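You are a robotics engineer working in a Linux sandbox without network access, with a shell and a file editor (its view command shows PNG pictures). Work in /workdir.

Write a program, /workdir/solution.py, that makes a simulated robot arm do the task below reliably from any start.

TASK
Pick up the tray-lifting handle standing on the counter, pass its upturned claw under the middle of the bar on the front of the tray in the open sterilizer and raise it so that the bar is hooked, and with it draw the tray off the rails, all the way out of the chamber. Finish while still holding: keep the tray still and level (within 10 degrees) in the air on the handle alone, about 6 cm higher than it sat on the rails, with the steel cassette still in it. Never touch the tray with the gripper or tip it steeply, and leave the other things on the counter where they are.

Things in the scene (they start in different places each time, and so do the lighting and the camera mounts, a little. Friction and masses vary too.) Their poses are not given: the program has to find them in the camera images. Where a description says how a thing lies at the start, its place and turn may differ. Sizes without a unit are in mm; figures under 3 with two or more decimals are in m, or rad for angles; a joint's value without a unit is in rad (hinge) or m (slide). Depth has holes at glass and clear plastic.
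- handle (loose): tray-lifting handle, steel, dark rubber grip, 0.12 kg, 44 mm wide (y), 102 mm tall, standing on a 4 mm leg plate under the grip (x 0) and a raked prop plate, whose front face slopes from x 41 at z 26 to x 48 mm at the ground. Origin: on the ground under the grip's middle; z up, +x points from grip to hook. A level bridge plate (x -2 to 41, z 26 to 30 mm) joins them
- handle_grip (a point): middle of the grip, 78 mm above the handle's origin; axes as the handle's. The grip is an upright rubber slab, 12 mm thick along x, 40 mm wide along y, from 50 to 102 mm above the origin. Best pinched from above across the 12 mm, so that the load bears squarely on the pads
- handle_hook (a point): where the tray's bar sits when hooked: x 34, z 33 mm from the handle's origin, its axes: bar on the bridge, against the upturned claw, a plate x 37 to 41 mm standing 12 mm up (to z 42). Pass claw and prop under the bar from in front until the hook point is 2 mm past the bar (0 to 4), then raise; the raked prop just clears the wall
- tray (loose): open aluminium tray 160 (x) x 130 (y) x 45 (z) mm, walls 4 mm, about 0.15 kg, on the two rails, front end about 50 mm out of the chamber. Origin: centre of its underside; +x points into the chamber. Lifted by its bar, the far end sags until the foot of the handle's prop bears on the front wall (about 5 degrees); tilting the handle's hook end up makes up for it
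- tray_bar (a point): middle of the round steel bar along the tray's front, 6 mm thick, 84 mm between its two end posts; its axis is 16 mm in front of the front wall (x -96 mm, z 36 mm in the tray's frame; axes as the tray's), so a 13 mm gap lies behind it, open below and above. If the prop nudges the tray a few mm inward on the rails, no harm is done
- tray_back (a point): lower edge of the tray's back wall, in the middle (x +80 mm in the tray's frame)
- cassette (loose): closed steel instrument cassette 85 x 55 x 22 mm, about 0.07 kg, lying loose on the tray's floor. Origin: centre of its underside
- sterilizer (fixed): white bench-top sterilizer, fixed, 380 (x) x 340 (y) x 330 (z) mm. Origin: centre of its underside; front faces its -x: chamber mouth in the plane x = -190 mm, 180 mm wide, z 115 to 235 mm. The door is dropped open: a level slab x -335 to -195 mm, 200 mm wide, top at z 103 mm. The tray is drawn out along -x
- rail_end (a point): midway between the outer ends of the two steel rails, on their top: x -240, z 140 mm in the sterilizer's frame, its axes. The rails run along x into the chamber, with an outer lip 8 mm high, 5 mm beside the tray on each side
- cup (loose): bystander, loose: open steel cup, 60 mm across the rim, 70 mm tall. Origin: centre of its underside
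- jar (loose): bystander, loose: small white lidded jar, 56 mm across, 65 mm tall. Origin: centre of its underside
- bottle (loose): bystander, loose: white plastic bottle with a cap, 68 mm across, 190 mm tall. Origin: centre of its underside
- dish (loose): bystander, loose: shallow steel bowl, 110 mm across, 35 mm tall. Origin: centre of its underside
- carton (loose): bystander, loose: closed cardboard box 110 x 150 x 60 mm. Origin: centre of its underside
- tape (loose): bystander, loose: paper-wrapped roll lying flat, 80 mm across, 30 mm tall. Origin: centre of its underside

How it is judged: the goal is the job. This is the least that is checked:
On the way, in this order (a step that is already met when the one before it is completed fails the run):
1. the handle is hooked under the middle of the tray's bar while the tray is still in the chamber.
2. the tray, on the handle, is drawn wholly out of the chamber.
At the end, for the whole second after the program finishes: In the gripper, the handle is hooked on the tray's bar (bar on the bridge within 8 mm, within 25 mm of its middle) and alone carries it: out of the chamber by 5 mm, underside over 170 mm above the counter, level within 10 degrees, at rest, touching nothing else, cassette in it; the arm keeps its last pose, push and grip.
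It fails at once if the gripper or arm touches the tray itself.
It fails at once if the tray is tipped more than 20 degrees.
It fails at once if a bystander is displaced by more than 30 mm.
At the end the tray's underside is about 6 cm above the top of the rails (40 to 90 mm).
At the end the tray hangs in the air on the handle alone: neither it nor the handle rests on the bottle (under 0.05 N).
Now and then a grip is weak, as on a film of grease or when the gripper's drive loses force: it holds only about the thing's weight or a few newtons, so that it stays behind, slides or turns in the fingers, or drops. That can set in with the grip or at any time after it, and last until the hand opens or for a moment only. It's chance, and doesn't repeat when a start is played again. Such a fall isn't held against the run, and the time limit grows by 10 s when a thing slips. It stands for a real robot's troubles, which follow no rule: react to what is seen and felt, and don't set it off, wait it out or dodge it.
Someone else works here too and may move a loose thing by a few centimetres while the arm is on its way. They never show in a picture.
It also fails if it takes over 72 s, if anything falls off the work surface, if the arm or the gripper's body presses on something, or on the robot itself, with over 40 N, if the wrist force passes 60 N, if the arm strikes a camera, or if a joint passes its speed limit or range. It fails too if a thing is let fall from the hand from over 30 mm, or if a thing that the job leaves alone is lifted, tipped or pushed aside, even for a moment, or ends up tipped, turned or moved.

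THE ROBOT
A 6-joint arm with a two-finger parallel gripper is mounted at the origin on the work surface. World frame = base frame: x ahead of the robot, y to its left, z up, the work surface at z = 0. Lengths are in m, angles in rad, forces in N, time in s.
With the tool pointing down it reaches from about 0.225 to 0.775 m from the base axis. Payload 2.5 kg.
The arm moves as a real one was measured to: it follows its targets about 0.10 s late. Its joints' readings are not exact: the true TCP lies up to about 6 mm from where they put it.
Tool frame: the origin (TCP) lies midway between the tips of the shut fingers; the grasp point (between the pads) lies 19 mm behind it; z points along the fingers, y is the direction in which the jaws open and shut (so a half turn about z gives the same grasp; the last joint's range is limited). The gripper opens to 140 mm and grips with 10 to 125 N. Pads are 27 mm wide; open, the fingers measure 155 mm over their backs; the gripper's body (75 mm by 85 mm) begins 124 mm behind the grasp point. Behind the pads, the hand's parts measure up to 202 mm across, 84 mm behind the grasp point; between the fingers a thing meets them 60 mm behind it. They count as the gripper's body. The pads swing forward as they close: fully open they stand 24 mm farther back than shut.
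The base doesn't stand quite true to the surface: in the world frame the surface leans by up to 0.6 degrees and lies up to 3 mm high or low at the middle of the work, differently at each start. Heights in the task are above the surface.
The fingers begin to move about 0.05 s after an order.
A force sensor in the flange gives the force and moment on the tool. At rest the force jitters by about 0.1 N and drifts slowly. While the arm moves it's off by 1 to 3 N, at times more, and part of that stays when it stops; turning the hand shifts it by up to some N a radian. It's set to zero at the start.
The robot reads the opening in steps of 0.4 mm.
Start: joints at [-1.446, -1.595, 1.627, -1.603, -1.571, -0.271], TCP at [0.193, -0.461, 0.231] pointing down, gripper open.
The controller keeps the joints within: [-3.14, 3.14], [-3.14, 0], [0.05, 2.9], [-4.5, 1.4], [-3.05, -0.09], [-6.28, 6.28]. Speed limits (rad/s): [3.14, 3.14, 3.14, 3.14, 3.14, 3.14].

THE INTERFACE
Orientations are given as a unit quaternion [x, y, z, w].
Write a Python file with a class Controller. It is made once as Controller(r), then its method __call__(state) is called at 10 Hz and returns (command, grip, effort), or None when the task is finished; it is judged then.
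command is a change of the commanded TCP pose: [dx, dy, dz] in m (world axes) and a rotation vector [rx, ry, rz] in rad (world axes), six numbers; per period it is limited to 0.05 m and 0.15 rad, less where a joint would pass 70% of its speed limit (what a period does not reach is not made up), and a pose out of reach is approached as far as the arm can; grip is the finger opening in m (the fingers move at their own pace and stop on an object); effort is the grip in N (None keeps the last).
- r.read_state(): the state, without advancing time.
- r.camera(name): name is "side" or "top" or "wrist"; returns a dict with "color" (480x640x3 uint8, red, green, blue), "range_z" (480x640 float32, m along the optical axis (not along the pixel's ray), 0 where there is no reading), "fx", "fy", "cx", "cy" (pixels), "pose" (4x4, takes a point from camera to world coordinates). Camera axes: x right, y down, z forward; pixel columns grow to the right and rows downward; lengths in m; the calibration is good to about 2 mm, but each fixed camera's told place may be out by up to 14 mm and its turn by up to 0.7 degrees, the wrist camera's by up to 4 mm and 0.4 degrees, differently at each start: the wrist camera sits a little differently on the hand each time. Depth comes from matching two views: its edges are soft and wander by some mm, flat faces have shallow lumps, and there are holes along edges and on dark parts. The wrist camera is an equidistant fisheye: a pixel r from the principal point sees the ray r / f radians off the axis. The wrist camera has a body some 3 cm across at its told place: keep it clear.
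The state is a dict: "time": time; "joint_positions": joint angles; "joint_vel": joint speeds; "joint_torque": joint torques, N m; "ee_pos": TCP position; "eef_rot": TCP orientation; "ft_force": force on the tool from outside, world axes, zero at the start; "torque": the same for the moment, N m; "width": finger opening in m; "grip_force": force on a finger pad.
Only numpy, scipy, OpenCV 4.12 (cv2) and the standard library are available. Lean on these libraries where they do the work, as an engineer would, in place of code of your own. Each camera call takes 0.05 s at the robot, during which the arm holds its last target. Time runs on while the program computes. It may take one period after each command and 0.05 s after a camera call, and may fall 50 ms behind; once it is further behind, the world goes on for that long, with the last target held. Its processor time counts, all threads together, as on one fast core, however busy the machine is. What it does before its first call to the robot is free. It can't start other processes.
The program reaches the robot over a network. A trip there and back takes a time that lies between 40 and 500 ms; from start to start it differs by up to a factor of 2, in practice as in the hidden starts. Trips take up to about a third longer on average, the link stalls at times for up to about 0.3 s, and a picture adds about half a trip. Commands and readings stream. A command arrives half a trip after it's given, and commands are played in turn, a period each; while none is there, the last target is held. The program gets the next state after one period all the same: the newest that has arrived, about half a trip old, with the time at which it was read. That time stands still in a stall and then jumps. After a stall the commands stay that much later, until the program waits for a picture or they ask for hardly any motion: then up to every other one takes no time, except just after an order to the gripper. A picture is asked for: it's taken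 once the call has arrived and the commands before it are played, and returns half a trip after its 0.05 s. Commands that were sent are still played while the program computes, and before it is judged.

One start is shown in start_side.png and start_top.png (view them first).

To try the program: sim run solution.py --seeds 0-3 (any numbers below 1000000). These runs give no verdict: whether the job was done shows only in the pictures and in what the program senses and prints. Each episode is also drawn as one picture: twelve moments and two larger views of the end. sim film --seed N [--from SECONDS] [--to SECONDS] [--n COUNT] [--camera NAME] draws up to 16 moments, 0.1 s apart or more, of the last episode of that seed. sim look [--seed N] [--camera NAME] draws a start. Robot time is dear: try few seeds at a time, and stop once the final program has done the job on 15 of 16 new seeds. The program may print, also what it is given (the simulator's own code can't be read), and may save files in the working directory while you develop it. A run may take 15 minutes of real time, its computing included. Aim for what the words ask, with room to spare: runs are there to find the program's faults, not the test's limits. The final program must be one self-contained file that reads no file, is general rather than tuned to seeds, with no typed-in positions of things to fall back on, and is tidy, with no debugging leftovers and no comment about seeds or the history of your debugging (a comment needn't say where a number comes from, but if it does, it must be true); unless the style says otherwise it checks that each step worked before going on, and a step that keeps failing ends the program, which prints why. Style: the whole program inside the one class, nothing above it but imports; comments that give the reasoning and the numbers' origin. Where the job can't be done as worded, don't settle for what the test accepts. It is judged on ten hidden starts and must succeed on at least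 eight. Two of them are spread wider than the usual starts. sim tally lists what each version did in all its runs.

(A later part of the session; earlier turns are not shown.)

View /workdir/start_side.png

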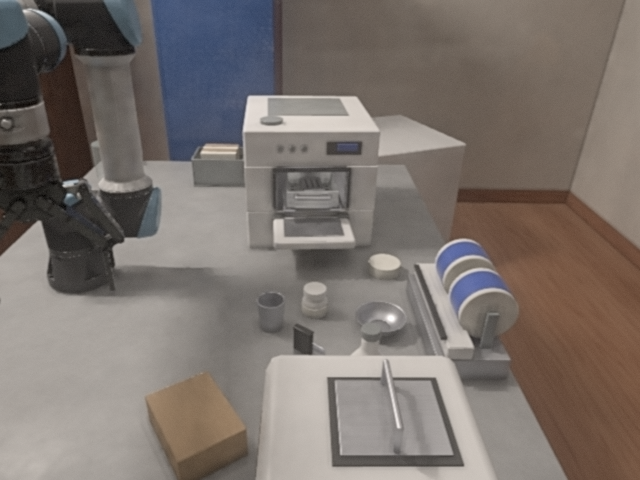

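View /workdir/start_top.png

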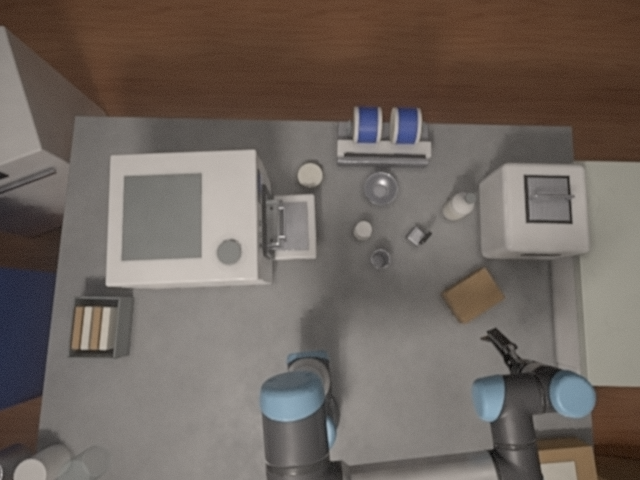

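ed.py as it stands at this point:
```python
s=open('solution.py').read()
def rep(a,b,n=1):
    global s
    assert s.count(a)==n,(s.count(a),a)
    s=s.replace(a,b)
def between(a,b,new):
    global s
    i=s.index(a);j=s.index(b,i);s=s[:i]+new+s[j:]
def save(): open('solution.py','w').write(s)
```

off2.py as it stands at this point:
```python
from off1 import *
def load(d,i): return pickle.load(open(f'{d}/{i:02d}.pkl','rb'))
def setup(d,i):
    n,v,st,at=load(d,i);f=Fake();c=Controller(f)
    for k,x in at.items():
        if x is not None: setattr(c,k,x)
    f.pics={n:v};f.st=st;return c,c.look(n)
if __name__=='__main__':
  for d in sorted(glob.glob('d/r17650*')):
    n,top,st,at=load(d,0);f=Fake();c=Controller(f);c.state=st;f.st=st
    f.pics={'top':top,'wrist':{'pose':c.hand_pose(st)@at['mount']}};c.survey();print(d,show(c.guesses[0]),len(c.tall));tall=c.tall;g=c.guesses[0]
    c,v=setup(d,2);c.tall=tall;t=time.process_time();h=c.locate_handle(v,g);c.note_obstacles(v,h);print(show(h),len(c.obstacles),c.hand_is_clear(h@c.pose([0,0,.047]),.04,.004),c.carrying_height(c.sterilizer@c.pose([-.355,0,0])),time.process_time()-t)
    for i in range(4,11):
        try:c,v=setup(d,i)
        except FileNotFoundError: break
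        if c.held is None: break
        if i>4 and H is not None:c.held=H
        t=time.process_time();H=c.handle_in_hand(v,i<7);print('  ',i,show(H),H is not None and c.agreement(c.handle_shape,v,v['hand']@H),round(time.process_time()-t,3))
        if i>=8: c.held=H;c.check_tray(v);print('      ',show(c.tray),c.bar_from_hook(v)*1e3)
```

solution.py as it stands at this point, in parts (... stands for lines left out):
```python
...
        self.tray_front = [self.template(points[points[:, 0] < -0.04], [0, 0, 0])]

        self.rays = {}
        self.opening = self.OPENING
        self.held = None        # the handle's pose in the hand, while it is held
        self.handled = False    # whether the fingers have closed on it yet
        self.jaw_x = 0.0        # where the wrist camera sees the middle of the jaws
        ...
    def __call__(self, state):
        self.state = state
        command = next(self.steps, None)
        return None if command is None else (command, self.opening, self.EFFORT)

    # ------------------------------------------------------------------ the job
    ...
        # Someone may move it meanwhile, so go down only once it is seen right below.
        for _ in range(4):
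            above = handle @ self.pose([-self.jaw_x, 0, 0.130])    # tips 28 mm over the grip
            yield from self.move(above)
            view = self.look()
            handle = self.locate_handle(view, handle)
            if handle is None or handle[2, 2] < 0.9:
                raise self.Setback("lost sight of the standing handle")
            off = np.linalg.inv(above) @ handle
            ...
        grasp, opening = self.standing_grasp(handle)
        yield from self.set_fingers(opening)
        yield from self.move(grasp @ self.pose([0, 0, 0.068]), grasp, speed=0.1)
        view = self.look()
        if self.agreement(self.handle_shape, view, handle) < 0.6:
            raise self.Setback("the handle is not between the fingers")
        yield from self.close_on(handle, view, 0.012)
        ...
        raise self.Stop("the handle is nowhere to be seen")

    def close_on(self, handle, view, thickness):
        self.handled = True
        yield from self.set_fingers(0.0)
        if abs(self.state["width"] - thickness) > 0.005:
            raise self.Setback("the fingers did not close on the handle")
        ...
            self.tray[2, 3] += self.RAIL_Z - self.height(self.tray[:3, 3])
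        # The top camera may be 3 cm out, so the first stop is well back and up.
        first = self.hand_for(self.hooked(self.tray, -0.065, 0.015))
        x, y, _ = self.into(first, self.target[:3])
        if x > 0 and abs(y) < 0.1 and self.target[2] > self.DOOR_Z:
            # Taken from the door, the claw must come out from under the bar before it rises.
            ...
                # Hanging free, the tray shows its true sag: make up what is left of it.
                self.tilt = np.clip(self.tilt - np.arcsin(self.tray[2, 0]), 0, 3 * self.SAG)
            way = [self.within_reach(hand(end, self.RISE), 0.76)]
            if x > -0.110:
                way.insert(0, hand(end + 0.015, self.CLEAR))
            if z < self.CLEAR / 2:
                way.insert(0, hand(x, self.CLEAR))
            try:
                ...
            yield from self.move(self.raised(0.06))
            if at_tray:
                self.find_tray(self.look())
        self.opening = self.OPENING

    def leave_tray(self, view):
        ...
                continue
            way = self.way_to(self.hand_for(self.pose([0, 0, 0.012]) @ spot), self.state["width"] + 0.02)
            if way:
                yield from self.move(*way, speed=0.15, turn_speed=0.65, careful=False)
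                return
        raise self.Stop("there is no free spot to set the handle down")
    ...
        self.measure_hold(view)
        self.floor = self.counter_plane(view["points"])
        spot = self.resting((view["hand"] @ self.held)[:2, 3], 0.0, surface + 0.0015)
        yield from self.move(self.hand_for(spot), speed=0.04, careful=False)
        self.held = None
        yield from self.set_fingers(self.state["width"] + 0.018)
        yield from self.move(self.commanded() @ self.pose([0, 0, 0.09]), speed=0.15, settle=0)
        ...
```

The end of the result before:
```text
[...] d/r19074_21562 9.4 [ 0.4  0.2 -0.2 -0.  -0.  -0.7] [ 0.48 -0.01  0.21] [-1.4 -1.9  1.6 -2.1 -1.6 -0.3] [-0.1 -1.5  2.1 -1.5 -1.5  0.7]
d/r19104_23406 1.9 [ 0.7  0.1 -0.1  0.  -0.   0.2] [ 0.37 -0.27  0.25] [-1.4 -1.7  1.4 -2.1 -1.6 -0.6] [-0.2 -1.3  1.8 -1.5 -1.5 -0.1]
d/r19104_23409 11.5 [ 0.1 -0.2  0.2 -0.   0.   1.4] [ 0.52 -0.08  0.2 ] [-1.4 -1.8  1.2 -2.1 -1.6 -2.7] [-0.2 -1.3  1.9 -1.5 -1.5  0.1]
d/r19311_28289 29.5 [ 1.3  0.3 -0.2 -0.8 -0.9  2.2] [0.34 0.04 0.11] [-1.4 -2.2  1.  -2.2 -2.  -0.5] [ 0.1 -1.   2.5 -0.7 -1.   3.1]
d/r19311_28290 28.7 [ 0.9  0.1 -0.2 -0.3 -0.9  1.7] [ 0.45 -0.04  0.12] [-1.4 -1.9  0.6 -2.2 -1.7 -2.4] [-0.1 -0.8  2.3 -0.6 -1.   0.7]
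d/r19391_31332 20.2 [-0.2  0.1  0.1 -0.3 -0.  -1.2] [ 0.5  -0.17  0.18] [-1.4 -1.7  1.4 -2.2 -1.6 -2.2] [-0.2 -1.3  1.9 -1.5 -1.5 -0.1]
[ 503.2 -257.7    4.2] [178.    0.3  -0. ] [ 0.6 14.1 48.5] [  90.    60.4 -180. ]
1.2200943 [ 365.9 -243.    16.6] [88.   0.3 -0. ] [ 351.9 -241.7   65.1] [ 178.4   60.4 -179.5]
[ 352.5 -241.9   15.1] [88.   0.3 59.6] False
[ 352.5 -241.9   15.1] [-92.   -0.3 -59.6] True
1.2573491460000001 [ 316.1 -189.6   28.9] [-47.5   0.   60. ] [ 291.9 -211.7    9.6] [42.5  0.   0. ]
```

```bash
cd /workdir; python3 - <<'E'
from ed import *
rep("turn_speed=0.65","turn_speed=0.55")
rep("            yield from self.move(above)\n","            yield from self.travel(above, max(above[2, 3], self.target[2]))\n")
between("        x, y, _ = self.into(first, self.target[:3])","        view = self.look()\n        self.floor = self.counter_plane(view[\"points\"])\n        self.find_tray",'''        height = max(first[2, 3], self.carrying_height(first))
        ahead = self.into(first, self.target[:3])[0]
        if ahead > 0.005:
            # Back away from the tray first: from the door at once, as the claw may be
            # under the bar; from beside the door, once high enough.
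            up = [self.raised(height - self.target[2])] if self.target[2] < self.DOOR_Z else []
            back = self.pose(-ahead * first[:3, 0]) @ (up[0] if up else self.commanded())
            yield from self.move(*up, back, settle=0)
        yield from self.travel(first, height)
''')
rep('''            if x > -0.110:
                way.insert(0, hand(end + 0.015, self.CLEAR))
''','''            if x > -0.105:
                way.insert(0, hand(-0.110, self.CLEAR))     # 30 mm out, past the mouth's seal
''')
rep("return None if command is None else (command, self.opening, self.EFFORT)","return None if command is None else (command, self.opening, self.effort)")
rep("        self.opening = self.OPENING\n        self.held = None  ","        self.opening, self.effort = self.OPENING, self.EFFORT\n        self.held = None  ")
rep('''        yield from self.move(self.hand_for(spot), speed=0.04, careful=False)
''','''        if self.held[2, 2] > 0.9:
            # If it has slid down again, a light grip lets it slide back rather than jam.
            self.effort = 15.0
        yield from self.move(self.hand_for(spot), speed=0.04, careful=False)
''')
rep('''        self.handled = True
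''','''        self.handled, self.effort = True, self.EFFORT
''')
save()
E
python3 - <<'E'
import sys;sys.path.insert(0,'/workdir')
from off2 import *
V=[]
for f in glob.glob('d/r19*/*.pkl'):
    n,v,st,at=pickle.load(open(f,'rb'))
    if n=='wrist': V.append((abs(st['joint_vel']).max(),np.linalg.norm(v['hand'][:3,3]-at['target'][:3])*1e3))
print(np.percentile(V,[50,90,99,100],axis=0))
E
wc -l solution.py; awk 'length>105{print FILENAME": "FNR": "length}' solution.py; sed -n 1,470p solution.py
```

```bash
cd /workdir; sed -n '470,$p' solution.py
```

```text
[[0.0023 0.1049]
 [0.0031 0.3027]
 [0.0042 0.4201]
 [0.0045 0.5095]]
1000 solution.py
solution.py: 310: 108
solution.py: 760: 106
import itertools

import cv2
import numpy as np
from scipy.optimize import least_squares
from scipy.spatial import cKDTree
from scipy.spatial.transform import Rotation


class Controller:
    """Draws the tray out of the sterilizer with the lifting handle.

    The top camera gives rough places. Everything fine is measured with the wrist
    camera, by fitting the described shapes to its depth picture. Claw and bar show in
    the same picture, so the errors of the arm and of the camera's mount cancel.

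    The job is a generator that yields one command a period. Poses are 4x4 matrices.
    The "hand" frame sits at the TCP and has the axes of a squarely held handle:
    x across the jaws towards the hook, z up the fingers.
    """

    class Setback(Exception):
        """A step did not work; the handle is to be set down and taken afresh."""

    class Stop(Exception):
        """Nothing sensible is left to try."""

    # Tool axes in the hand frame. Of the two equal grasps, this one has the wrist
    # camera a little to the hook's side, where the fingers hide neither claw nor bar.
    TOOL = np.array([[0.0, -1, 0], [-1, 0, 0], [0, 0, -1]])

    # Shapes from the task's description, as boxes: x, y and z ranges in mm.
    HANDLE = [(-6, 6, -20, 20, 50, 102),              # grip
              (-2, 2, -22, 22, 0, 50),                # leg
              (-2, 41, -22, 22, 26, 30),              # bridge
              (37, 41, -22, 22, 26, 42),              # claw
              (38, 42, -22, 22, 17, 26),              # raked prop, in three steps
              (40.5, 44.5, -22, 22, 9, 17),
              (43, 47, -22, 22, 0, 9)]
    TRAY = [(-80, 80, -65, 65, 0, 4),                 # floor
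            (-80, -76, -65, 65, 0, 45),               # walls
            (76, 80, -65, 65, 0, 45),
            (-80, 80, -65, -61, 0, 45),
            (-80, 80, 61, 65, 0, 45),
            (-98.5, -93.5, -45, 45, 33.5, 38.5),      # the round 6 mm bar, as a 5 mm square
            (-96, -80, -45, -40, 33.5, 38.5),         # its posts
            (-96, -80, 40, 45, 33.5, 38.5)]
    HOOK = np.array([0.034, 0, 0.033])                # in the handle's frame
    BAR = np.array([-0.096, 0, 0.036])                # in the tray's frame
    DOOR_Z, RAIL_Z = 0.103, 0.140                     # above the counter
    SAG = np.radians(5)

    CELL = 0.004        # height map cell: a little over a top camera pixel on the counter
    PINCH_Z = 0.047     # fingertips up the handle: the pads cover the whole grip
    OPENING = 0.040     # 14 mm to spare on each side of the grip, yet a slim hand
    EFFORT = 80.0       # firm, as the pads must bear the moment of the loaded tray
    UNDER = 0.019       # hook below the bar going in: the claw's tip passes 7 mm under it
    PAST = 0.0025       # hook past the bar before raising; the task allows 0 to 4 mm
    STANDOFF = 0.030    # hook short of the bar while measuring: the claw is 20 mm off it
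    CLEAR = 0.018       # tray above the rails while in the chamber: over the 8 mm lips
    RISE = 0.062        # tray above the rails at the end
    OUT = 0.060         # tray's back wall out of the chamber at the end: past the rails
    REACH = 0.73        # radius kept to when up high, where the reach is less than 0.775
    TRIES = 5

    # Which of a pose's x, y, z, roll, pitch and yaw a fit may change.
    UPRIGHT, IN_PADS, FREE = [0, 1, 2, 5], [1, 2, 3], [0, 1, 2, 3, 4, 5]

    def __init__(self, r):
        self.r = r
        self.handle_shape = self.shape(self.HANDLE)
        self.handle_parts = [self.shape(self.HANDLE[:1]), self.shape(self.HANDLE[1:])]
        self.tray_shape = self.shape(self.TRAY)
        points = self.handle_shape["points"]
        self.standing = [self.template(points, [0, 0, 0])]
        # A toppled handle lies on either side, on its back, or on its front: there on
        # prop and claw (80 degrees over) or on claw and grip (120 degrees over).
        self.toppled = [self.template(points, np.radians(turn)) for turn in
                        ([90, 0, 0], [-90, 0, 0], [0, -88, 0], [0, 80, 0], [0, 120, 0])]
        # Only the tray's bar and front 40 mm can be seen from above in the chamber.
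        points = self.tray_shape["points"]
        self.tray_front = [self.template(points[points[:, 0] < -0.04], [0, 0, 0])]

        self.rays = {}
        self.opening, self.effort = self.OPENING, self.EFFORT
        self.held = None        # the handle's pose in the hand, while it is held
        self.handled = False    # whether the fingers have closed on it yet
        self.jaw_x = 0.0        # where the wrist camera sees the middle of the jaws
        self.alarms = set()     # times of the latest readings, in a row, that felt wrong
        self.dipped = False     # whether the grip force was low since the handle was last measured
        self.tray = None        # as last seen
        self.mouth = None       # the chamber's mouth, once the wrist camera has seen it
        self.steps = self.job()

    def __call__(self, state):
        self.state = state
        command = next(self.steps, None)
        return None if command is None else (command, self.opening, self.effort)

    # ------------------------------------------------------------------ the job

    def job(self):
        try:
            self.survey()
            for attempt in range(self.TRIES):
                try:
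                    if attempt:
                        yield from self.let_go()
                    yield from self.pick_up()
                    yield from self.hook_bar()
                    yield from self.lift_tray()
                    yield from self.draw_out()
                    return
                except self.Setback as why:
                    print(f"Setback at {self.state['time']:.1f} s: {why}")
            raise self.Stop(f"no success in {self.TRIES} tries")
        except self.Stop as why:
            print(f"Stopped: {why}")

    def survey(self):
        """Rough places of the sterilizer, the handle and tall things, from the top camera."""
        hand = self.hand_pose(self.state)
        self.mount = np.linalg.inv(hand) @ self.r.camera("wrist")["pose"]
        points = self.look("top")["points"]
        self.floor = self.counter_plane(points)
        self.sterilizer = self.find_sterilizer(points)
        self.target = self.coordinates(hand, 0.0)
        # Keep to what the arm can reach, and leave out the arm: it starts at x < 0.28.
        points = points[(points[:, 0] > 0.28) & (np.hypot(*points[:, :2].T) < 0.95)]
        in_front = points[self.into(self.sterilizer, points)[:, 0] < -0.15]
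        self.guesses = self.matches(in_front, self.standing, 0.0, 3)
        if not self.guesses:
            raise self.Stop("the handle is not in the top picture")
        # The wrist camera will see the low things near the hand, and more exactly.
        self.tall = points[(self.height(points) > 0.115) & (points[:, 2] < 0.4)][::3]

    def pick_up(self):
        """Take the handle by its grip, and see that it comes along."""
        handle = yield from self.find_handle()
        for _ in range(3):
            if handle[2, 2] > 0.9:
                break
            yield from self.stand_up(handle)
            handle = yield from self.find_handle()
        else:
            raise self.Stop("the handle cannot be stood up again")
        # Someone may move it meanwhile, so go down only once it is seen right below.
        for _ in range(4):
            above = handle @ self.pose([-self.jaw_x, 0, 0.130])    # tips 28 mm over the grip
            yield from self.travel(above, max(above[2, 3], self.target[2]))
            view = self.look()
            handle = self.locate_handle(view, handle)
            if handle is None or handle[2, 2] < 0.9:
                raise self.Setback("lost sight of the standing handle")
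            off = np.linalg.inv(above) @ handle
            if np.hypot(off[0, 3] - self.jaw_x, off[1, 3]) < 0.008 and abs(self.yaw(off)) < 0.15:
                break
        else:
            raise self.Setback("the handle does not stay in place")
        self.note_obstacles(view, handle)
        grasp, opening = self.standing_grasp(handle)
        yield from self.set_fingers(opening)
        yield from self.move(grasp @ self.pose([0, 0, 0.068]), grasp, speed=0.1)
        view = self.look()
        if self.agreement(self.handle_shape, view, handle) < 0.6:
            raise self.Setback("the handle is not between the fingers")
        yield from self.close_on(handle, view, 0.012)
        self.held[0, 3] = self.jaw_x
        # A short first lift, from which a handle that slips has not far to fall.
        yield from self.move(self.raised(0.012), speed=0.08)
        self.check_hold(self.look(), 0.005, find_jaws=self.mouth is None)

    def standing_grasp(self, handle):
        """Hand pose and opening. Where it is tight, as next to the tray's bar, the fingers
        open less and keep off the hook's side; failing that, the hand leans sideways."""
        for opening, back, lean, margin in ((self.OPENING, 0, 0, 0.010), (0.026, 0, 0, 0.008),
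                                            (0.026, 0.003, 0, 0.003), (0.026, 0, 0.3, 0.003),
                                            (0.026, 0, -0.3, 0.003)):
            grasp = (handle @ self.pose([-back, 0, 0.078], [lean, 0, 0])
                     @ self.pose([0, 0, self.PINCH_Z - 0.078]))
            if self.hand_is_clear(grasp, opening, margin):
                return grasp @ self.pose([-self.jaw_x, 0, 0]), opening
        raise self.Stop("there is no room for the fingers round the handle's grip")

    def find_handle(self):
        """Look with the wrist camera from above each guess in turn."""
        for guess in self.guesses:
            # Over the 190 mm bottle, the hand's width away from the sterilizer, and a
            # little aside, so that the fingers do not hide the place.
            x, y, _ = self.into(self.sterilizer, self.apply(guess, np.array([0, 0.04, 0])))
            spot = self.apply(self.sterilizer, np.array([min(x, -0.30), y, 0]))
            lookout = self.within_reach(self.level([*spot[:2], 0.26], self.yaw(guess)))
            yield from self.travel(lookout, 0.26)
            view = self.look()
            self.floor = self.counter_plane(view["points"])
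            handle = self.locate_handle(view, guess)
            if handle is not None:
                self.note_obstacles(view, handle)
                return handle
        raise self.Stop("the handle is nowhere to be seen")

    def close_on(self, handle, view, thickness):
        self.handled, self.effort = True, self.EFFORT
        yield from self.set_fingers(0.0)
        if abs(self.state["width"] - thickness) > 0.005:
            raise self.Setback("the fingers did not close on the handle")
        self.held = np.linalg.inv(view["hand"]) @ handle
        self.alarms, self.dipped = set(), False

    def hook_bar(self):
        """Carry the handle to the tray and pass the claw under the bar."""
        if self.tray is None:
            self.tray = self.sterilizer @ self.pose([-0.160, 0, 0])    # front 50 mm out
            self.tray[2, 3] += self.RAIL_Z - self.height(self.tray[:3, 3])
        # The top camera may be 3 cm out, so the first stop is well back and up.
        first = self.hand_for(self.hooked(self.tray, -0.065, 0.015))
        height = max(first[2, 3], self.carrying_height(first))
        ahead = self.into(first, self.target[:3])[0]
        if ahead > 0.005:
            # Back away from the tray first: from the door at once, as the claw may be
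            # under the bar; from beside the door, once high enough.
            up = [self.raised(height - self.target[2])] if self.target[2] < self.DOOR_Z else []
            back = self.pose(-ahead * first[:3, 0]) @ (up[0] if up else self.commanded())
            yield from self.move(*up, back, settle=0)
        yield from self.travel(first, height)
        view = self.look()
        self.floor = self.counter_plane(view["points"])
        self.find_tray(view)
        if self.mouth is None:
            self.find_mouth(view)
        self.check_hold(view, find_jaws=True)

        yield from self.move(self.hand_for(self.hooked(self.tray, -self.STANDOFF, -self.UNDER)),
                             speed=0.12)
        view = self.look()
        self.check_hold(view, find_jaws=True)
        self.find_tray(view)
        for _ in range(3):
            yield from self.move(self.hand_for(self.hooked(self.tray, self.PAST, -self.UNDER)),
                                 speed=0.06)
            view = self.look()
            self.check_hold(view)
            self.follow_tray(view, [self.tray])
            x, y, _ = self.bar_from_hook(view)
            if -0.0045 < x < -0.001 and abs(y) < 0.005:
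                self.on_rails = self.level(self.tray[:3, 3], self.yaw(self.tray))
                return
        raise self.Setback("the claw does not come to lie behind the bar")

    def lift_tray(self):
        """Raise the hook to the bar, then the tray just off its rails."""
        # The hook end tilts up by the angle of sag as the tray's weight comes on.
        self.tilt = self.SAG
        yield from self.move(self.hand_for(self.hooked(self.tray, self.PAST, -0.004)),
                             self.hand_for(self.hooked(self.tray, 0, self.CLEAR, self.tilt)),
                             speed=0.04)
        view = self.look()
        self.check_hold(view)
        self.check_tray(view)
        if self.into(self.on_rails, self.tray[:3, 3])[2] < 0.004:
            raise self.Setback("the tray did not come off its rails")

    def draw_out(self):
        """Straight out along the rails, and up once the tray's back is past the mouth."""
        def hand(x, up):
            return self.hand_for(self.hooked(self.mouth @ self.pose([x, 0, up]), 0, 0, self.tilt))

        end = -0.080 - self.OUT     # the tray's origin is 80 mm from its back wall
        for _ in range(4):
            x, _, z = self.into(self.mouth, self.tray[:3, 3])
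            if z > self.CLEAR / 2:
                # Hanging free, the tray shows its true sag: make up what is left of it.
                self.tilt = np.clip(self.tilt - np.arcsin(self.tray[2, 0]), 0, 3 * self.SAG)
            way = [self.within_reach(hand(end, self.RISE), 0.76)]
            if x > -0.105:
                way.insert(0, hand(-0.110, self.CLEAR))     # 30 mm out, past the mouth's seal
            if z < self.CLEAR / 2:
                way.insert(0, hand(x, self.CLEAR))
            try:
                yield from self.move(*way, speed=0.09, settle=4, turn_speed=0.2,
                                     moment=self.state["torque"] if z > self.CLEAR / 2 else None)
            except self.Setback as why:
                print(f"Halted at {self.state['time']:.1f} s: {why}")
                yield from self.wait(3)
            view = self.look()
            # After a slip it is safer to go on than to go back, if the grip is firm again.
            self.check_hold(view, np.inf)
            self.check_tray(view)
            lean = np.degrees(np.arccos(min(1.0, self.tray[2, 2])))
            x, _, z = self.into(self.mouth, self.tray[:3, 3])
            if lean < 4 and abs(z - self.RISE) < 0.008 and x < -0.100:
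                print(f"Done: tray {-1e3 * (x + 0.080):.0f} mm out of the chamber, "
                      f"{1e3 * z:.0f} mm above the rails, {lean:.1f} degrees off level")
                return
        raise self.Stop("the tray does not come to hang level at its height")

    # ------------------------------------------------------------------- checks

    def feel(self, moment):
        """Called each period of a move with the handle in hand."""
        if self.state["width"] < 0.006:
            raise self.Setback("the handle has left the fingers")
        self.dipped |= self.grip_is_weak()
        # The tray's moment reads about 0.6 N m, and wanders by 0.1 N m in motion.
        unloaded = moment is not None and np.linalg.norm(self.state["torque"] - moment) > 0.35
        # A jolt, as after a stall of the link, does not last for three readings.
        self.alarms = self.alarms | {self.state["time"]} if self.grip_is_weak() or unloaded else set()
        if len(self.alarms) == 3:
            self.alarms = set()
            raise self.Setback("the tray's load has changed" if unloaded else "the grip has lost its force")

    def grip_is_weak(self):
        return self.state["grip_force"] < 0.5 * self.EFFORT

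    def measure_hold(self, view, find_jaws=False):
        held = self.handle_in_hand(view, find_jaws)
        if held is None:
            raise self.Setback("the handle is not to be seen in the fingers")
        self.held = held
        if find_jaws:
            self.jaw_x = held[0, 3]

    def check_hold(self, view, allowed=0.003, find_jaws=False):
        """Measure the handle in the hand; a setback if the grip is not to be trusted."""
        before = self.apply(self.held, self.HOOK)
        self.measure_hold(view, find_jaws)
        slip = np.linalg.norm((self.apply(self.held, self.HOOK) - before)[1:])
        if self.grip_is_weak():
            raise self.Setback("the grip has lost its force")
        # A short slide during a dip of the force that has passed is no reason to regrasp.
        if slip > max(allowed, 0.015 * self.dipped):
            raise self.Setback("the handle has slipped in the fingers")
        self.dipped = False

    def check_tray(self, view):
        """Measure the tray, which should hang in the hook, level or sagging."""
        handle = view["hand"] @ self.held
        at_bar = self.level(self.apply(handle, self.HOOK), self.yaw(handle))
        self.follow_tray(view, [at_bar @ self.pose([0, 0, 0], [0, pitch, 0]) @ self.pose(-self.BAR)
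                                for pitch in np.array([0, 1, -1, -2]) * self.SAG])
        x, y, z = self.bar_from_hook(view)
        if np.hypot(x, z) > 0.006 or abs(y) > 0.015:
            raise self.Setback("the bar is not in the hook")

    def bar_from_hook(self, view):
        return self.into(view["hand"] @ self.held, self.apply(self.tray, self.BAR)) - self.HOOK

    # ----------------------------------------------------------------- recovery

    def let_go(self):
        """Set the handle down if it is still held; either way, note where to look for it."""
        yield from self.wait(3)
        view = self.look()
        here = view["hand"]
        self.expect_handle(here[:3, 3], self.target[3])
        at_tray = (self.mouth is not None and here[2, 2] > 0.9 and np.all(
            abs(self.into(self.mouth, here[:3, 3]) - [-0.15, 0, 0.1]) < [0.15, 0.05, 0.1]))
        if self.held is not None and self.state["width"] > 0.006:
            self.held = self.handle_in_hand(view)
            if self.held is None:
                raise self.Stop("cannot see how the handle sits in the fingers")
            # The grip is known to be poor, so these moves do not halt for that.
            if at_tray:
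                yield from self.leave_tray(view)
                yield from self.set_down(self.DOOR_Z)
            else:
                if self.height((here @ self.held)[:3, 3]) > 0.016:
                    yield from self.move_to_free_spot()
                yield from self.set_down(0.0)
        else:
            self.held = None
            # Fingers shut on nothing are drawn up before they open: the tray may be near.
            if self.state["width"] > 0.006 and self.opening == 0:
                yield from self.set_fingers(self.state["width"] + 0.014)
            yield from self.move(self.raised(0.06))
            if at_tray:
                self.find_tray(self.look())
        self.opening = self.OPENING

    def leave_tray(self, view):
        """Put the tray back on its rails, unhook it, and bring the handle over the door."""
        def go(*handles):
            yield from self.move(*map(self.hand_for, handles), speed=0.06, careful=False)

        # The tray is where it was last seen, or in the hook, or on the rails above the hook.
        handle = view["hand"] @ self.held
        in_hook = self.level(self.apply(handle, self.HOOK), self.yaw(handle)) @ self.pose(-self.BAR)
        above_hook = in_hook.copy()
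        above_hook[2, 3] = self.mouth[2, 3]
        self.follow_tray(view, [self.tray, in_hook, above_hook])
        x, _, z = self.bar_from_hook(view)
        if x < 0.008 and z < 0.014:     # the claw is up behind the bar
            drawn, _, up = self.into(self.on_rails, self.tray[:3, 3])
            way = [self.hooked(self.on_rails, past, self.CLEAR, self.SAG)
                   for past in (drawn, 0) if drawn < -0.015]
            yield from go(*way, self.hooked(self.on_rails, 0.001, -0.004),
                          self.hooked(self.on_rails, 0.001, -self.UNDER))
            view = self.look()
            self.measure_hold(view)
            self.follow_tray(view, [self.on_rails, self.tray])
        # With the hook 12 mm short of the bar the fingers have room to open, and the
        # handle's leg is still over the door. The door is 40 mm under the hooked handle.
        below = np.clip(self.bar_from_hook(view)[2], self.UNDER, 0.036)
        yield from go(self.hooked(self.tray, -0.012, -below))

    def resting(self, xy, turn, height):
        """Pose for the held handle with its lowest point this high over the counter:
        upright, unless that takes more slant than the hand can have near the counter."""
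        now = self.commanded() @ self.held
        if self.held[2, 2] > 0.4:
            now[:3, :3] = Rotation.align_vectors([[0, 0, 1]], [now[:3, 2]])[0].as_matrix() @ now[:3, :3]
        now[:3, 3] = 0
        lowest = self.apply(now, self.handle_shape["points"])[:, 2].min()
        return self.level([*xy, self.counter_z(xy) + height - lowest], turn) @ now

    def move_to_free_spot(self):
        """Bring the held handle to 12 mm over the nearest bit of counter that is bare and
        leaves room for the next grasp."""
        now = (self.commanded() @ self.held)[:2, 3]
        obstacles, bare = cKDTree(self.obstacles[:, :2]), cKDTree(self.bare_counter[:, :2])
        steps = np.arange(-6, 7) * 0.03
        options = sorted(itertools.product(steps, steps, np.radians([0, 45, -45, 90, -90, 180])),
                         key=lambda option: np.hypot(*option[:2]) + 0.05 * abs(option[2]))
        for dx, dy, turn in options:
            xy = now + [dx, dy]
            if obstacles.query(xy)[0] < 0.05 or bare.query(xy)[0] > 0.03:
                continue
            spot = self.resting(xy, turn, 0.0)
            then = ([(spot @ self.pose([0, 0, self.PINCH_Z]), 0.012)] if spot[2, 2] > 0.9
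                    else self.toppled_grasps(spot, np.radians([45, 60])))
            if not any(self.in_reach(grasp) and self.hand_is_clear(grasp, thickness + 0.026, 0.015)
                       for grasp, thickness in then):
                continue
            way = self.way_to(self.hand_for(self.pose([0, 0, 0.012]) @ spot), self.state["width"] + 0.02)
            if way:
                yield from self.move(*way, speed=0.15, turn_speed=0.55, careful=False)
                return
        raise self.Stop("there is no free spot to set the handle down")

    def set_down(self, surface):
        """Lower the handle to 1.5 mm over a surface this high, open, and draw back."""
        view = self.look()
        self.measure_hold(view)
        self.floor = self.counter_plane(view["points"])
        spot = self.resting((view["hand"] @ self.held)[:2, 3], 0.0, surface + 0.0015)
        if self.held[2, 2] > 0.9:
            # If it has slid down again, a light grip lets it slide back rather than jam.
            self.effort = 15.0
        yield from self.move(self.hand_for(spot), speed=0.04, careful=False)
        self.held = None
        yield from self.set_fingers(self.state["width"] + 0.018)
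        yield from self.move(self.commanded() @ self.pose([0, 0, 0.09]), speed=0.15, settle=0)
        self.expect_handle(spot[:3, 3], self.yaw(spot) if spot[2, 2] > 0.9 else self.target[3])

    def expect_handle(self, position, yaw):
        """Look there first, then round about: a handle that falls can tumble some way."""
        self.guesses = [self.level(position, yaw) @ self.pose([x, y, 0])
                        for x, y in ((0, 0), (0, 0.14), (-0.15, 0), (0, -0.12))]

    def toppled_grasps(self, handle, slants):
        """Hand poses at these angles from the toppled handle's own z, and what they span."""
        up = handle[2, :3]      # the vertical, in the handle's frame
        if abs(up[1]) > 0.7:    # on its side: across the grip's 12 mm
            jaws, middle, thickness = np.array([1.0, 0, 0]), np.array([0, 0, 0.076]), 0.012
        else:                   # on its back or front: across the bridge's 44 mm
            jaws, middle, thickness = np.array([0, 1.0, 0]), np.array([0.022, 0, 0.032]), 0.044
        across = np.cross(jaws, [0, 0, 1])
        across *= np.sign(across @ up)
        lowest = self.apply(handle, self.handle_shape["points"])[:, 2].min()
        grasps = []
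```

```text
        grasps = []
        for slant, side in itertools.product(slants, (1, -1)):
            along = np.sin(slant) * across + [0, 0, np.cos(slant)]
            grasp = self.pose(middle - 0.019 * along)     # the grasp point is 19 mm up the pads
            grasp[:3, :3] = np.c_[side * jaws, np.cross(along, side * jaws), along]
            grasp = handle @ grasp
            # The lower corner of the 27 mm wide pads stays 6 mm over what the handle lies on.
            grasp[2, 3] = max(grasp[2, 3], lowest + 0.006 + 0.0135 * abs(grasp[2, 1]))
            if grasp[2, 2] > 0.4:
                turn = abs(self.coordinates(grasp, self.target[3])[3] - self.target[3])
                grasps.append((slant + 0.05 * turn, grasp))
        return [(grasp, thickness) for _, grasp in sorted(grasps, key=lambda item: item[0])]

    def stand_up(self, handle):
        """Pinch the toppled handle at a slant, turn it about the jaws' axis, set it down.

        The quarter turn is shared between the hand's slant before and after. Where there
        is no room for a slanted hand, this only takes the handle to where there is.
        """
        straight_down = np.arccos(handle[2, 2])
        slants = [np.radians(45), np.radians(60), max(straight_down, np.radians(70))]
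        for (grasp, thickness), spare in itertools.product(self.toppled_grasps(handle, slants),
                                                           (0.026, 0.014)):
            way = self.way_to(grasp, thickness + spare)
            if way:
                break
        else:
            raise self.Stop("the handle has toppled where the hand cannot get at it")
        self.opening = thickness + spare
        yield from self.move(*way[:-1], self.pose([0, 0, 0.05]) @ grasp, turn_speed=0.75)
        # The arm's own error changes with the slant, so measure again from here.
        view = self.look()
        lowest = self.apply(handle, self.handle_shape["points"])[:, 2].min()
        points = view["points"][view["points"][:, 2] > lowest + 0.006]
        again = self.fit(self.handle_shape, view, points, handle, self.FREE)
        if self.agreement(self.handle_shape, view, again) < 0.6:
            raise self.Setback("lost sight of the toppled handle")
        middle = self.into(handle, grasp[:3, 3])
        grasp[:3, 3] = self.apply(again, middle)
        yield from self.move(grasp, speed=0.06)
        yield from self.close_on(again, self.look(), thickness)
        yield from self.move_to_free_spot()
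        yield from self.set_down(0.0)
        self.opening = self.OPENING

    # ------------------------------------------------------------- keeping clear

    def note_obstacles(self, view, handle):
        """All that stands on the counter but the handle, and where the counter is bare."""
        points, smooth, by_hand = (view[key][::5] for key in ("points", "smooth", "by_hand"))
        shape = cKDTree(self.apply(handle, self.handle_shape["points"]))
        apart = shape.query(points, distance_upper_bound=0.03)[0]
        # Points smeared across a depth edge are kept, as a thin rim is nothing else, unless
        # the edge is the hand's or the handle's.
        real = (apart > 0.008) & (smooth | ((apart > 0.03) & ~by_hand))
        near = np.linalg.norm(points[:, :2] - handle[:2, 3], axis=1) < 0.4
        height = self.height(points)
        far_off = np.linalg.norm(self.tall[:, :2] - handle[:2, 3], axis=1) > 0.13
        self.obstacles = np.r_[points[real & near & (height > 0.008)], self.tall[far_off]]
        self.bare_counter = points[near & (abs(height) < 0.005)]

    def hand_is_clear(self, hand, opening, margin, held=None):
        """Whether the hand, and a handle held like this, touch no obstacle at this pose."""
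        half = 500 * opening
        # In mm, from the robot's description and the wrist camera's view of the fingers.
        boxes = np.array([(-half - 8, half + 8, -14, 14, 0, 70),          # pads
                          (-half - 38, half + 38, -20, 20, 70, 143),      # finger links
                          (-68, 68, -40, 40, 143, 245),                   # body
                          (-10, 30, -98, -58, 204, 244),                  # camera
                          (-130, 130, -130, 130, 305, 400)]) / 1000       # room for the wrist
        # With the hand upright, the wrist is higher than anything on the counter.
        parts = [(hand, box) for box in (boxes if hand[2, 2] < 0.9 else boxes[:-1])]
        if held is not None:
            parts.append((hand @ held, np.array([-6, 48, -22, 22, 0, 102]) / 1000))
        for pose, box in parts:
            local = self.into(pose, self.obstacles)
            if np.all((local > box[::2] - margin) & (local < box[1::2] + margin), axis=1).sum() > 3:
                return False
        return True

    def in_reach(self, hand):
        """Whether the arm, with a UR5e's link lengths, can take this pose with some ease."""
        wrist = hand[:3, 3] + 0.344 * hand[:3, 2]       # where the last two axes cross
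        radius = np.hypot(*wrist[:2])
        if radius < 0.27 or np.hypot(*hand[:2, 3]) < 0.3:
            return False
        lean = np.arctan2(hand[:2, 2] @ wrist[:2] / radius, hand[2, 2])
        span = np.hypot(np.sqrt(radius ** 2 - 0.133 ** 2) - 0.1 * np.cos(lean),
                        wrist[2] + 0.1 * np.sin(lean) - 0.163)
        return 0.25 < span < 0.80

    def way_to(self, goal, opening):
        """Up, across and down to the goal, as low as is clear; None if no height is."""
        def passable(hand, margin):
            return self.in_reach(hand) and self.hand_is_clear(hand, opening, margin, self.held)

        def steps(a, b):    # every 20 mm or 0.2 rad
            count = np.abs((b - a) / np.repeat([0.02, 0.2], 3)).max()
            return map(self.from_coordinates, np.linspace(a, b, 2 + int(count))[1:])

        # Only where the handle has fallen may it be tight. It rises from there unchecked.
        tight = 0.004 if self.held is None else 0.018
        if not passable(goal, tight):
            return None
        here = self.commanded()
        # An empty hand comes down from 10 cm or more; a handle needs 5 cm to swing up in.
        least = 0.10 if self.held is None else 0.05 * (here[:3, 2] @ goal[:3, 2] < 0.95)
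        for lift in least + np.array([0.0, 0.05, 0.10, 0.16]):
            start, end = here.copy(), goal.copy()
            end[2, 3] += lift
            if self.held is not None:
                start[2, 3] = max(end[2, 3], here[2, 3])
            a = self.coordinates(start, self.target[3])
            b = self.coordinates(end, a[3])
            if (all(passable(hand, 0.018) for hand in steps(a, b))
                    and all(passable(hand, tight) for hand in steps(b, self.coordinates(goal, b[3])))):
                return [start, end, goal]
        return None

    def carrying_height(self, goal):
        """TCP height at which the held handle clears what lies along the way to the goal."""
        start, way = self.target[:2], goal[:2, 3] - self.target[:2]
        points = self.obstacles[self.into(self.sterilizer, self.obstacles)[:, 0] < -0.335]
        along = np.clip((points[:, :2] - start) @ way / (way @ way + 1e-9), 0, 1)
        # 120 mm: the hand's half width, and room for a thing that is moved meanwhile.
        near = np.linalg.norm(points[:, :2] - start - along[:, None] * way, axis=1) < 0.12
        return min(points[near, 2].max(initial=0.0), 0.2) + 0.025 + self.PINCH_Z

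    # ------------------------------------------------------------------- motion

    def hooked(self, tray, past, up, tilt=0.0):
        """Handle pose with the hook so far past and above the bar, hook end tilted up."""
        at_bar = self.level(self.apply(tray, self.BAR), self.yaw(tray))
        return at_bar @ self.pose([past, 0, up], [0, -tilt, 0]) @ self.pose(-self.HOOK)

    def hand_for(self, handle):
        return handle @ np.linalg.inv(self.held)

    def raised(self, by):
        return self.pose([0, 0, by]) @ self.commanded()

    def within_reach(self, hand, reach=REACH):
        hand = hand.copy()
        if hand[2, 3] > 0.22:
            hand[:2, 3] *= min(1.0, reach / np.hypot(*hand[:2, 3]))
        return hand

    def travel(self, goal, height):
        """Up to the height, across, and down to the goal."""
        start, end = self.commanded(), goal.copy()
        start[2, 3] = end[2, 3] = height
        way = [self.within_reach(start)] * int(self.target[2] < height - 0.04)
        yield from self.move(*way, self.within_reach(end), goal)

    def move(self, *hands, speed=0.22, turn_speed=0.9, settle=3, careful=True, moment=None):
        """Straight legs through the poses, each easing in and out, at the given mean speeds.

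        The peaks, 1.57 times the mean, stay under the limits per period. Each leg starts
        two periods before the last one ends, which rounds the corner by a few mm. The
        settling periods let the arm, which is 0.1 s late, arrive before the next picture.
        """
        origin = corner = self.target
        legs, clock = [], 0
        for hand in hands:
            way = self.coordinates(hand, corner[3]) - corner
            seconds = max(np.linalg.norm(way[:3]) / speed, np.abs(way[3:]).max() / turn_speed)
            count = int(10 * seconds) + 3
            legs.append((way, clock, count))
            corner, clock = corner + way, clock + count - 2
        for i in range(1, clock + 3 + settle):
            if careful and self.held is not None:
                self.feel(moment)
            before = self.commanded()
            self.target = origin + sum(way * np.sin(np.pi / 2 * np.clip((i - begin) / count, 0, 1)) ** 2
                                       for way, begin, count in legs)
            after = self.commanded()
            turn = Rotation.from_matrix(after[:3, :3] @ before[:3, :3].T).as_rotvec()
            yield np.r_[after[:3, 3] - before[:3, 3], turn]

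    def wait(self, periods):
        for _ in range(periods):
            yield np.zeros(6)

    def set_fingers(self, opening):
        """Order the opening and wait until the fingers are there or press on something."""
        self.opening = opening
        for _ in range(20):
            if abs(self.state["width"] - opening) < 0.002 or (opening == 0 and not self.grip_is_weak()):
                return
            yield from self.wait(1)

    def commanded(self):
        return self.from_coordinates(self.target)

    def from_coordinates(self, coordinates):
        hand = self.pose(coordinates[:3])
        hand[:3, :3] = Rotation.from_euler("ZYX", coordinates[3:]).as_matrix()
        return hand

    def coordinates(self, hand, near_yaw):
        """Position, yaw, pitch and roll. The yaw is taken the short way round, but never
        much over half a turn from the sterilizer's, which keeps the last joint in range."""
        angles = Rotation.from_matrix(hand[:3, :3]).as_euler("ZYX")
        angles[0] += 2 * np.pi * np.round((near_yaw - angles[0]) / (2 * np.pi))
        beyond = angles[0] - self.yaw(self.sterilizer)
        if abs(beyond) > np.pi + 0.5:
            angles[0] -= 2 * np.pi * np.sign(beyond)
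        return np.r_[hand[:3, 3], angles]

    def hand_pose(self, state):
        hand = self.pose(state["ee_pos"])
        hand[:3, :3] = Rotation.from_quat(state["eef_rot"]).as_matrix() @ self.TOOL.T
        return hand

    # ----------------------------------------------------------- finding things

    def look(self, name="wrist"):
        """A picture with its points in the world; for the wrist, without the hand's own."""
        view = dict(self.r.camera(name))
        self.state = self.r.read_state()
        depth = view["range_z"]
        if name not in self.rays:
            row, column = np.indices(depth.shape)
            x, y = (column - view["cx"]) / view["fx"], (row - view["cy"]) / view["fy"]
            angle = np.hypot(x, y) + 1e-9
            stretch = np.tan(angle) / angle if name == "wrist" else 1.0
            self.rays[name] = np.dstack([x * stretch, y * stretch, np.ones_like(x)]).astype(np.float32)
        points, keep = self.rays[name] * depth[..., None], depth > 0
        if name == "wrist":
            view["hand"] = view["pose"] @ np.linalg.inv(self.mount)
            local = cv2.transform(points, self.mount[:3])
            x, y, z = abs(local[..., 0]), abs(local[..., 1]), local[..., 2]
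            # The pads are 27 mm wide; all limits allow for the mount's 4 mm of error.
            half = self.state["width"] / 2
            own = (((z > -0.006) & (y < 0.018) & (x > half - 0.005) & (x < half + 0.014))
                   | ((z > 0.062) & (y < 0.045) & (x < half + 0.065)))
            own = (own & keep).astype(np.uint8)
            keep &= cv2.dilate(own, np.ones((5, 5))) == 0
            view["by_hand"] = cv2.dilate(own, np.ones((17, 17)))[keep] > 0
            # What a period did not reach is not made up, so take up where the arm is.
            behind = np.abs(view["hand"] - self.commanded())
            if ((behind[:3, 3].max() > 0.0015 or behind[:3, :3].max() > 0.01)
                    and np.abs(self.state["joint_vel"]).max() < 0.015):
                self.target = self.coordinates(view["hand"], self.target[3])
        view["points"] = cv2.transform(points, view["pose"][:3])[keep].astype(float)
        view["smooth"] = cv2.morphologyEx(depth, cv2.MORPH_GRADIENT, np.ones((3, 3)))[keep] < 0.008
        view["nearest"] = cv2.erode(np.where(depth > 0, depth, np.inf), np.ones((3, 3)))
        return view

    def counter_plane(self, points):
        """Coefficients of z = a x + b y + c for the counter, as this picture has it."""
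        points = points[::20]
        points = points[(abs(points[:, 2]) < 0.04) & (np.hypot(*points[:, :2].T) < 0.9)]
        terms = np.c_[points[:, :2], np.ones(len(points))]
        plane = np.array([0, 0, np.median(points[:, 2])])
        for band in (0.015, 0.008, 0.004):
            flat = abs(terms @ plane - points[:, 2]) < band
            plane = np.linalg.lstsq(terms[flat], points[flat, 2], rcond=None)[0]
        return plane

    def counter_z(self, points):
        return points[..., :2] @ self.floor[:2] + self.floor[2]

    def height(self, points):
        return points[..., 2] - self.counter_z(points)

    def find_sterilizer(self, points):
        """The 380 x 340 mm lid at 330 mm; its front is the side with the door."""
        points = points[np.hypot(*points[:, :2].T) < 1.2]
        heights, corner = self.height_map(np.c_[points[:, :2], self.height(points)])
        lid = cv2.morphologyEx((abs(heights - 0.330) < 0.015).astype(np.uint8),
                               cv2.MORPH_CLOSE, np.ones((3, 3)))
        lid = cv2.morphologyEx(lid, cv2.MORPH_OPEN, np.ones((5, 5)))
        outlines = cv2.findContours(lid, cv2.RETR_EXTERNAL, cv2.CHAIN_APPROX_NONE)[0]
        if outlines:
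            cells = max(outlines, key=cv2.contourArea)[:, 0, ::-1]
            centre, size, angle = cv2.minAreaRect(cells.astype(np.float32))
        if not outlines or np.abs(np.sort(size) * self.CELL - [0.34, 0.38]).max() > 0.05:
            raise self.Stop("the sterilizer is not in the top picture")
        centre = corner + np.array(centre) * self.CELL
        door = points[abs(self.height(points) - self.DOOR_Z) < 0.012]
        poses = [self.level([*centre, self.counter_z(centre)], np.radians(angle + 90 * i))
                 for i in range(4)]
        return max(poses, key=lambda pose: np.sum(
            np.all(abs(self.into(pose, door)[:, :2] - [-0.285, 0]) < [0.05, 0.1], axis=1)))

    def locate_handle(self, view, guess):
        """The handle near the guess. It starts standing on the counter; once it has been
        in the hand, it may also have toppled, or be on the door."""
        near = view["points"][np.linalg.norm(view["points"][:, :2] - guess[:2, 3], axis=1) < 0.24]
        at_door = np.all(abs(self.into(self.sterilizer, near)[:, :2] - [-0.29, 0]) < [0.12, 0.15], axis=1)
        kinds = itertools.product(((self.standing, self.UPRIGHT, 3), (self.toppled, self.FREE, 5)),
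                                  ((0.0, near), (self.DOOR_Z, near[at_door])))
        best, found = 0.72, None
        for (templates, free, count), (surface, points) in list(kinds)[:4 if self.handled else 1]:
            raised = points[self.height(points) > surface + 0.007]
            for match in self.matches(points, templates, surface, count):
                handle = self.fit(self.handle_shape, view, raised, match, free)
                score = self.handle_score(view, raised, handle)
                lowest = self.height(self.apply(handle, self.handle_shape["points"])).min()
                if score > best and abs(lowest - surface) < 0.006:
                    best, found = score, handle
                if best > 0.85:
                    return found
        return found

    def handle_score(self, view, raised, handle):
        """The least of three shares, lest the roll of tape or the carton pass for the handle:
        of its grip and of its steel borne out, and of the points round it that lie on it."""
        local = self.into(handle, raised)
        local = local[np.all(abs(local - [0.021, 0, 0.051]) < [0.033, 0.028, 0.057], axis=1)]
        on_it = cKDTree(self.handle_shape["points"]).query(local)[0] < 0.005
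        # Some 15 % may be the smear of its own edges, or the tray's bar above it.
        return min(on_it.sum() / max(len(local), 1) + 0.15,
                   *(self.agreement(part, view, handle) for part in self.handle_parts))

    def handle_in_hand(self, view, find_jaws=False):
        """The handle's pose in the hand, or None.

        Between the pads it can only slide, or turn about the jaws' axis. Its x shows the
        error of the camera's mount, and is measured only where no bar is near the claw.
        """
        if self.state["width"] < 0.006:
            return None
        # The pads have squared it: one of its axes now lies along the jaws' axis.
        across = self.held[0, :3]
        axis = np.sign(across) * (abs(across) == abs(across).max())
        start = self.held.copy()
        start[:3, :3] = start[:3, :3] @ Rotation.align_vectors([across], [axis])[0].as_matrix()
        free = [0] * find_jaws + self.IN_PADS
        for turns in ([0.0], np.radians(np.arange(-60, 61, 10))):
            starts = [view["hand"] @ self.pose([0, 0, -slide], [turn, 0, 0]) @ start
                      for slide in np.arange(-0.009, 0.055, 0.004) for turn in turns]
            best = max(starts, key=lambda pose: self.agreement(self.handle_shape, view, pose))
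            handle = self.fit(self.handle_shape, view, view["points"], best, free, axes=view["hand"])
            if self.agreement(self.handle_shape, view, handle) > 0.65:
                return np.linalg.inv(view["hand"]) @ handle
        return None

    def find_tray(self, view):
        """The tray on its rails, within some centimetres of where it is thought to be."""
        points = view["points"]
        points = points[np.all(abs(self.into(self.tray, points) - [-0.06, 0, -0.01])
                               < [0.15, 0.13, 0.07], axis=1)]
        yaws = self.yaw(self.tray) + np.radians([-4, 0, 4])
        matches = self.matches(points, self.tray_front, self.RAIL_Z, 3, yaws)
        # After a slip it may have come down with one side on a rail's lip.
        for free, match in itertools.product((self.UPRIGHT, self.FREE), matches):
            tray = self.fit(self.tray_shape, view, points, match, free)
            if self.agreement(self.tray_shape, view, tray) > 0.8:
                self.tray = tray
                return
        raise self.Stop("the tray is not to be seen on its rails")

    def follow_tray(self, view, expected):
        """The tray, starting from whichever expected pose the picture bears out best."""
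        start = max(expected, key=lambda pose: self.agreement(self.tray_shape, view, pose))
        points = view["points"]
        points = points[np.all(abs(self.into(start, points)) < [0.12, 0.08, 0.06], axis=1)]
        # The handle's bridge and claw lie right by the bar, and must not be taken for it.
        handle = cKDTree(self.apply(view["hand"] @ self.held, self.handle_shape["points"]))
        points = points[handle.query(points, distance_upper_bound=0.003)[0] > 0.003]
        tray = self.fit(self.tray_shape, view, points, start, self.FREE)
        if self.agreement(self.tray_shape, view, tray) < 0.7:
            raise self.Setback("the tray is not where it should be")
        self.tray = tray

    def find_mouth(self, view):
        """A frame in the chamber's mouth, on the rails' top and in line with the tray."""
        local = self.into(self.tray, view["points"])
        x, y, z = local.T
        # The front panel above the mouth is 110 to 180 mm over the rails.
        panel = local[(abs(x) < 0.10) & (abs(y) < 0.15) & (z > 0.11) & (z < 0.18)][::5]
        if len(panel) < 50:
            raise self.Stop("the sterilizer's front is not to be seen")
        depth, slope = least_squares(lambda p: p[0] + p[1] * panel[:, 1] - panel[:, 0],
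                                     [np.median(panel[:, 0]), 0], loss="cauchy", f_scale=0.001).x
        self.mouth = self.level(self.apply(self.tray, np.array([depth, 0, 0])),
                                self.yaw(self.tray) - np.arctan(slope))

    # ------------------------------------------------------ shapes and their fits

    def shape(self, boxes):
        """The boxes' faces (centre, half size, normal), and points spread over them."""
        boxes = np.array(boxes, float).reshape(-1, 3, 2) / 1000
        faces, points, normals = [], [], []
        for centre, half in zip(boxes.mean(axis=2), np.ptp(boxes, axis=2) / 2):
            for normal in np.r_[np.eye(3), -np.eye(3)]:
                middle, size = centre + normal * half, half * (normal == 0)
                faces.append([middle, size, normal])
                counts = np.maximum(1, np.round(2 * size / 0.003)).astype(int)
                grid = (np.indices(counts).reshape(3, -1).T + 0.5) / counts * 2 - 1
                points.append(middle + grid * size)
                normals.append(np.tile(normal, (len(grid), 1)))
        return {"faces": np.array(faces), "points": np.vstack(points), "normals": np.vstack(normals)}

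    def height_map(self, points, border=0):
        """The highest point in each cell (-1 where none is), and where cell 0, 0 lies."""
        corner = points[:, :2].min(axis=0) - border * self.CELL
        cells = np.round((points[:, :2] - corner) / self.CELL).astype(int)
        heights = np.full(cells.max(axis=0) + 1 + border, -1.0)
        np.maximum.at(heights, tuple(cells.T), points[:, 2])
        return heights, corner

    def template(self, points, rotation_vector):
        """How a shape resting turned like this looks from above, about one of its top cells."""
        rotation = Rotation.from_rotvec(rotation_vector).as_matrix()
        points = points @ rotation.T
        lift = -points[:, 2].min()
        heights, corner = self.height_map(points + [0, 0, lift], 4)
        body = (heights >= 0).astype(np.uint8)
        ring = cv2.dilate(body, np.ones((7, 7))) > cv2.dilate(body, np.ones((5, 5)))   # past its smear
        top = heights > heights.max() - 0.008
        groups = [np.c_[corner + np.argwhere(mask) * self.CELL, heights[mask]]
                  for mask in (top, (body > 0) & ~top, ring)]
        groups = [group[::len(group) // 40 + 1] for group in groups if len(group)]
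        anchor = min(groups[0], key=lambda cell: np.linalg.norm(cell - groups[0].mean(axis=0)))
        rest = self.pose([-anchor[0], -anchor[1], lift])
        rest[:3, :3] = rotation
        return {"groups": [group - [*anchor[:2], 0] for group in groups],
                "height": anchor[2], "rest": rest}

    def matches(self, points, templates, base, count, yaws=np.radians(np.arange(0, 360, 12))):
        """The best distinct poses for the templates on a surface this high over the counter."""
        if len(points) == 0:
            return []
        heights, corner = self.height_map(np.c_[points[:, :2], self.height(points) - base], 35)
        # A plate's edge is one cell wide, so the top may be missed by a cell.
        widened = cv2.dilate(heights, np.ones((3, 3)))
        found = []
        for template in templates:
            cells = np.argwhere(abs(heights - template["height"]) < 0.010)
            flat = np.ravel_multi_index(cells.T, heights.shape)
            for yaw in yaws if len(cells) else []:
                turn = Rotation.from_euler("z", yaw)
                score = np.ones(len(cells))
                for group, layer in zip(template["groups"], (widened, heights, heights)):
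                    steps = np.round(turn.apply(group)[:, :2] / self.CELL).astype(int)
                    seen = layer.ravel()[flat[:, None] + steps @ [heights.shape[1], 1]]
                    # The ring round the shape need only be low; unseen cells count a little.
                    good = seen < 0.012 if group[0, 2] < 0 else abs(seen - group[:, 2]) < 0.011
                    score *= np.where(seen == -1, 0.3, good).mean(axis=1)
                if score.max() > 0.1:
                    xy = corner + cells[score.argmax()] * self.CELL
                    at = self.level([*xy, self.counter_z(xy) + base], yaw)
                    found.append((score.max(), at @ template["rest"]))
        poses = []
        for _, pose in sorted(found, key=lambda item: -item[0]):
            if all(np.linalg.norm(pose[:3, 3] - other[:3, 3]) > 0.02
                   or np.trace(pose[:3, :3].T @ other[:3, :3]) < 2.5 for other in poses):
                poses.append(pose)
        return poses[:count]

    def fit(self, shape, view, points, pose, free, axes=None):
        """Move the pose until the points lie on the shape's faces that the camera sees.

        The free directions are the shape's own, or those of the frame given as axes.
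        """
        frame = np.eye(4) if axes is None else np.linalg.inv(pose) @ axes
        inverse = np.linalg.inv(frame)
        low, high = shape["points"].min(axis=0), shape["points"].max(axis=0)
        local = self.into(pose, points)
        points = points[np.all((local > low - 0.01) & (local < high + 0.01), axis=1)]
        points = points[::len(points) // 1200 + 1]
        centre, _, normal = shape["faces"].transpose(1, 0, 2)
        facing = np.sum((self.into(pose, view["pose"][:3, 3]) - centre) * normal, axis=1) > 0
        centre, half, _ = shape["faces"][facing].transpose(1, 2, 0)[:, :, :, None]

        def change(values):
            full = np.zeros(6)
            full[free] = values
            return frame @ self.pose(full[:3], full[3:] * 20) @ inverse    # turns: 50 mm lever

        def distance(values, local):
            outside = np.maximum(abs(self.into(change(values), local).T[:, None] - centre) - half, 0)
            return np.sqrt((outside ** 2).sum(axis=0).min(axis=0))

        # A wide gate pulls the pose in; narrower ones leave out neighbours and soft edges.
        zero = np.zeros(len(free))
        for gate in (0.008, 0.004, 0.0025):
            local = self.into(pose, points)
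            local = local[distance(zero, local) < gate]
            if len(local) > 30:
                pose = pose @ change(least_squares(
                    distance, zero, args=(local,), loss="cauchy", f_scale=gate / 3,
                    x_scale=0.003, ftol=1e-3, max_nfev=10).x)
        return pose

    def agreement(self, shape, view, pose):
        """Share of the shape's unhidden surface that the wrist's depth picture bears out."""
        to_camera = np.linalg.inv(view["pose"]) @ pose
        points = self.apply(to_camera, shape["points"])
        rays = points / np.linalg.norm(points, axis=1, keepdims=True)
        # Faces seen nearly edge-on are lost in the picture's soft edges.
        square = np.sum(shape["normals"] @ to_camera[:3, :3].T * rays, axis=1) < -0.35
        points, rays = points[square], rays[square]
        bent = rays[:, :2] / np.sinc(np.arccos(rays[:, 2:]) / np.pi)    # equidistant fisheye
        u, v = np.round(bent * [view["fx"], view["fy"]] + [view["cx"], view["cy"]]).astype(int).T
        rows, columns = view["range_z"].shape
        inside = (u >= 0) & (u < columns) & (v >= 0) & (v < rows)
        pixels, z = (v[inside], u[inside]), points[inside, 2]
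        depth, nearest = view["range_z"][pixels], view["nearest"][pixels]
        # Edges are soft and wander, so a point counts against only if the picture sees
        # well past it at the neighbouring pixels too.
        agree, against = np.sum(abs(depth - z) < 0.004), np.sum((depth > 0) & (nearest > z + 0.008))
        # A shape sunk into something else is all hidden, which is no evidence for it.
        return agree / max(agree + against, 0.2 * len(points), 1)

    # -------------------------------------------------------------------- poses

    @staticmethod
    def pose(position, rotation_vector=(0, 0, 0)):
        pose = np.eye(4)
        pose[:3, :3] = cv2.Rodrigues(np.array(rotation_vector, float))[0]
        pose[:3, 3] = position
        return pose

    def level(self, position, yaw):
        return self.pose(position, [0, 0, yaw])

    @staticmethod
    def yaw(pose):
        return np.arctan2(pose[1, 0], pose[0, 0])

    @staticmethod
    def apply(pose, points):
        return points @ pose[:3, :3].T + pose[:3, 3]

    @staticmethod
    def into(pose, points):
        return (points - pose[:3, 3]) @ pose[:3, :3]
```

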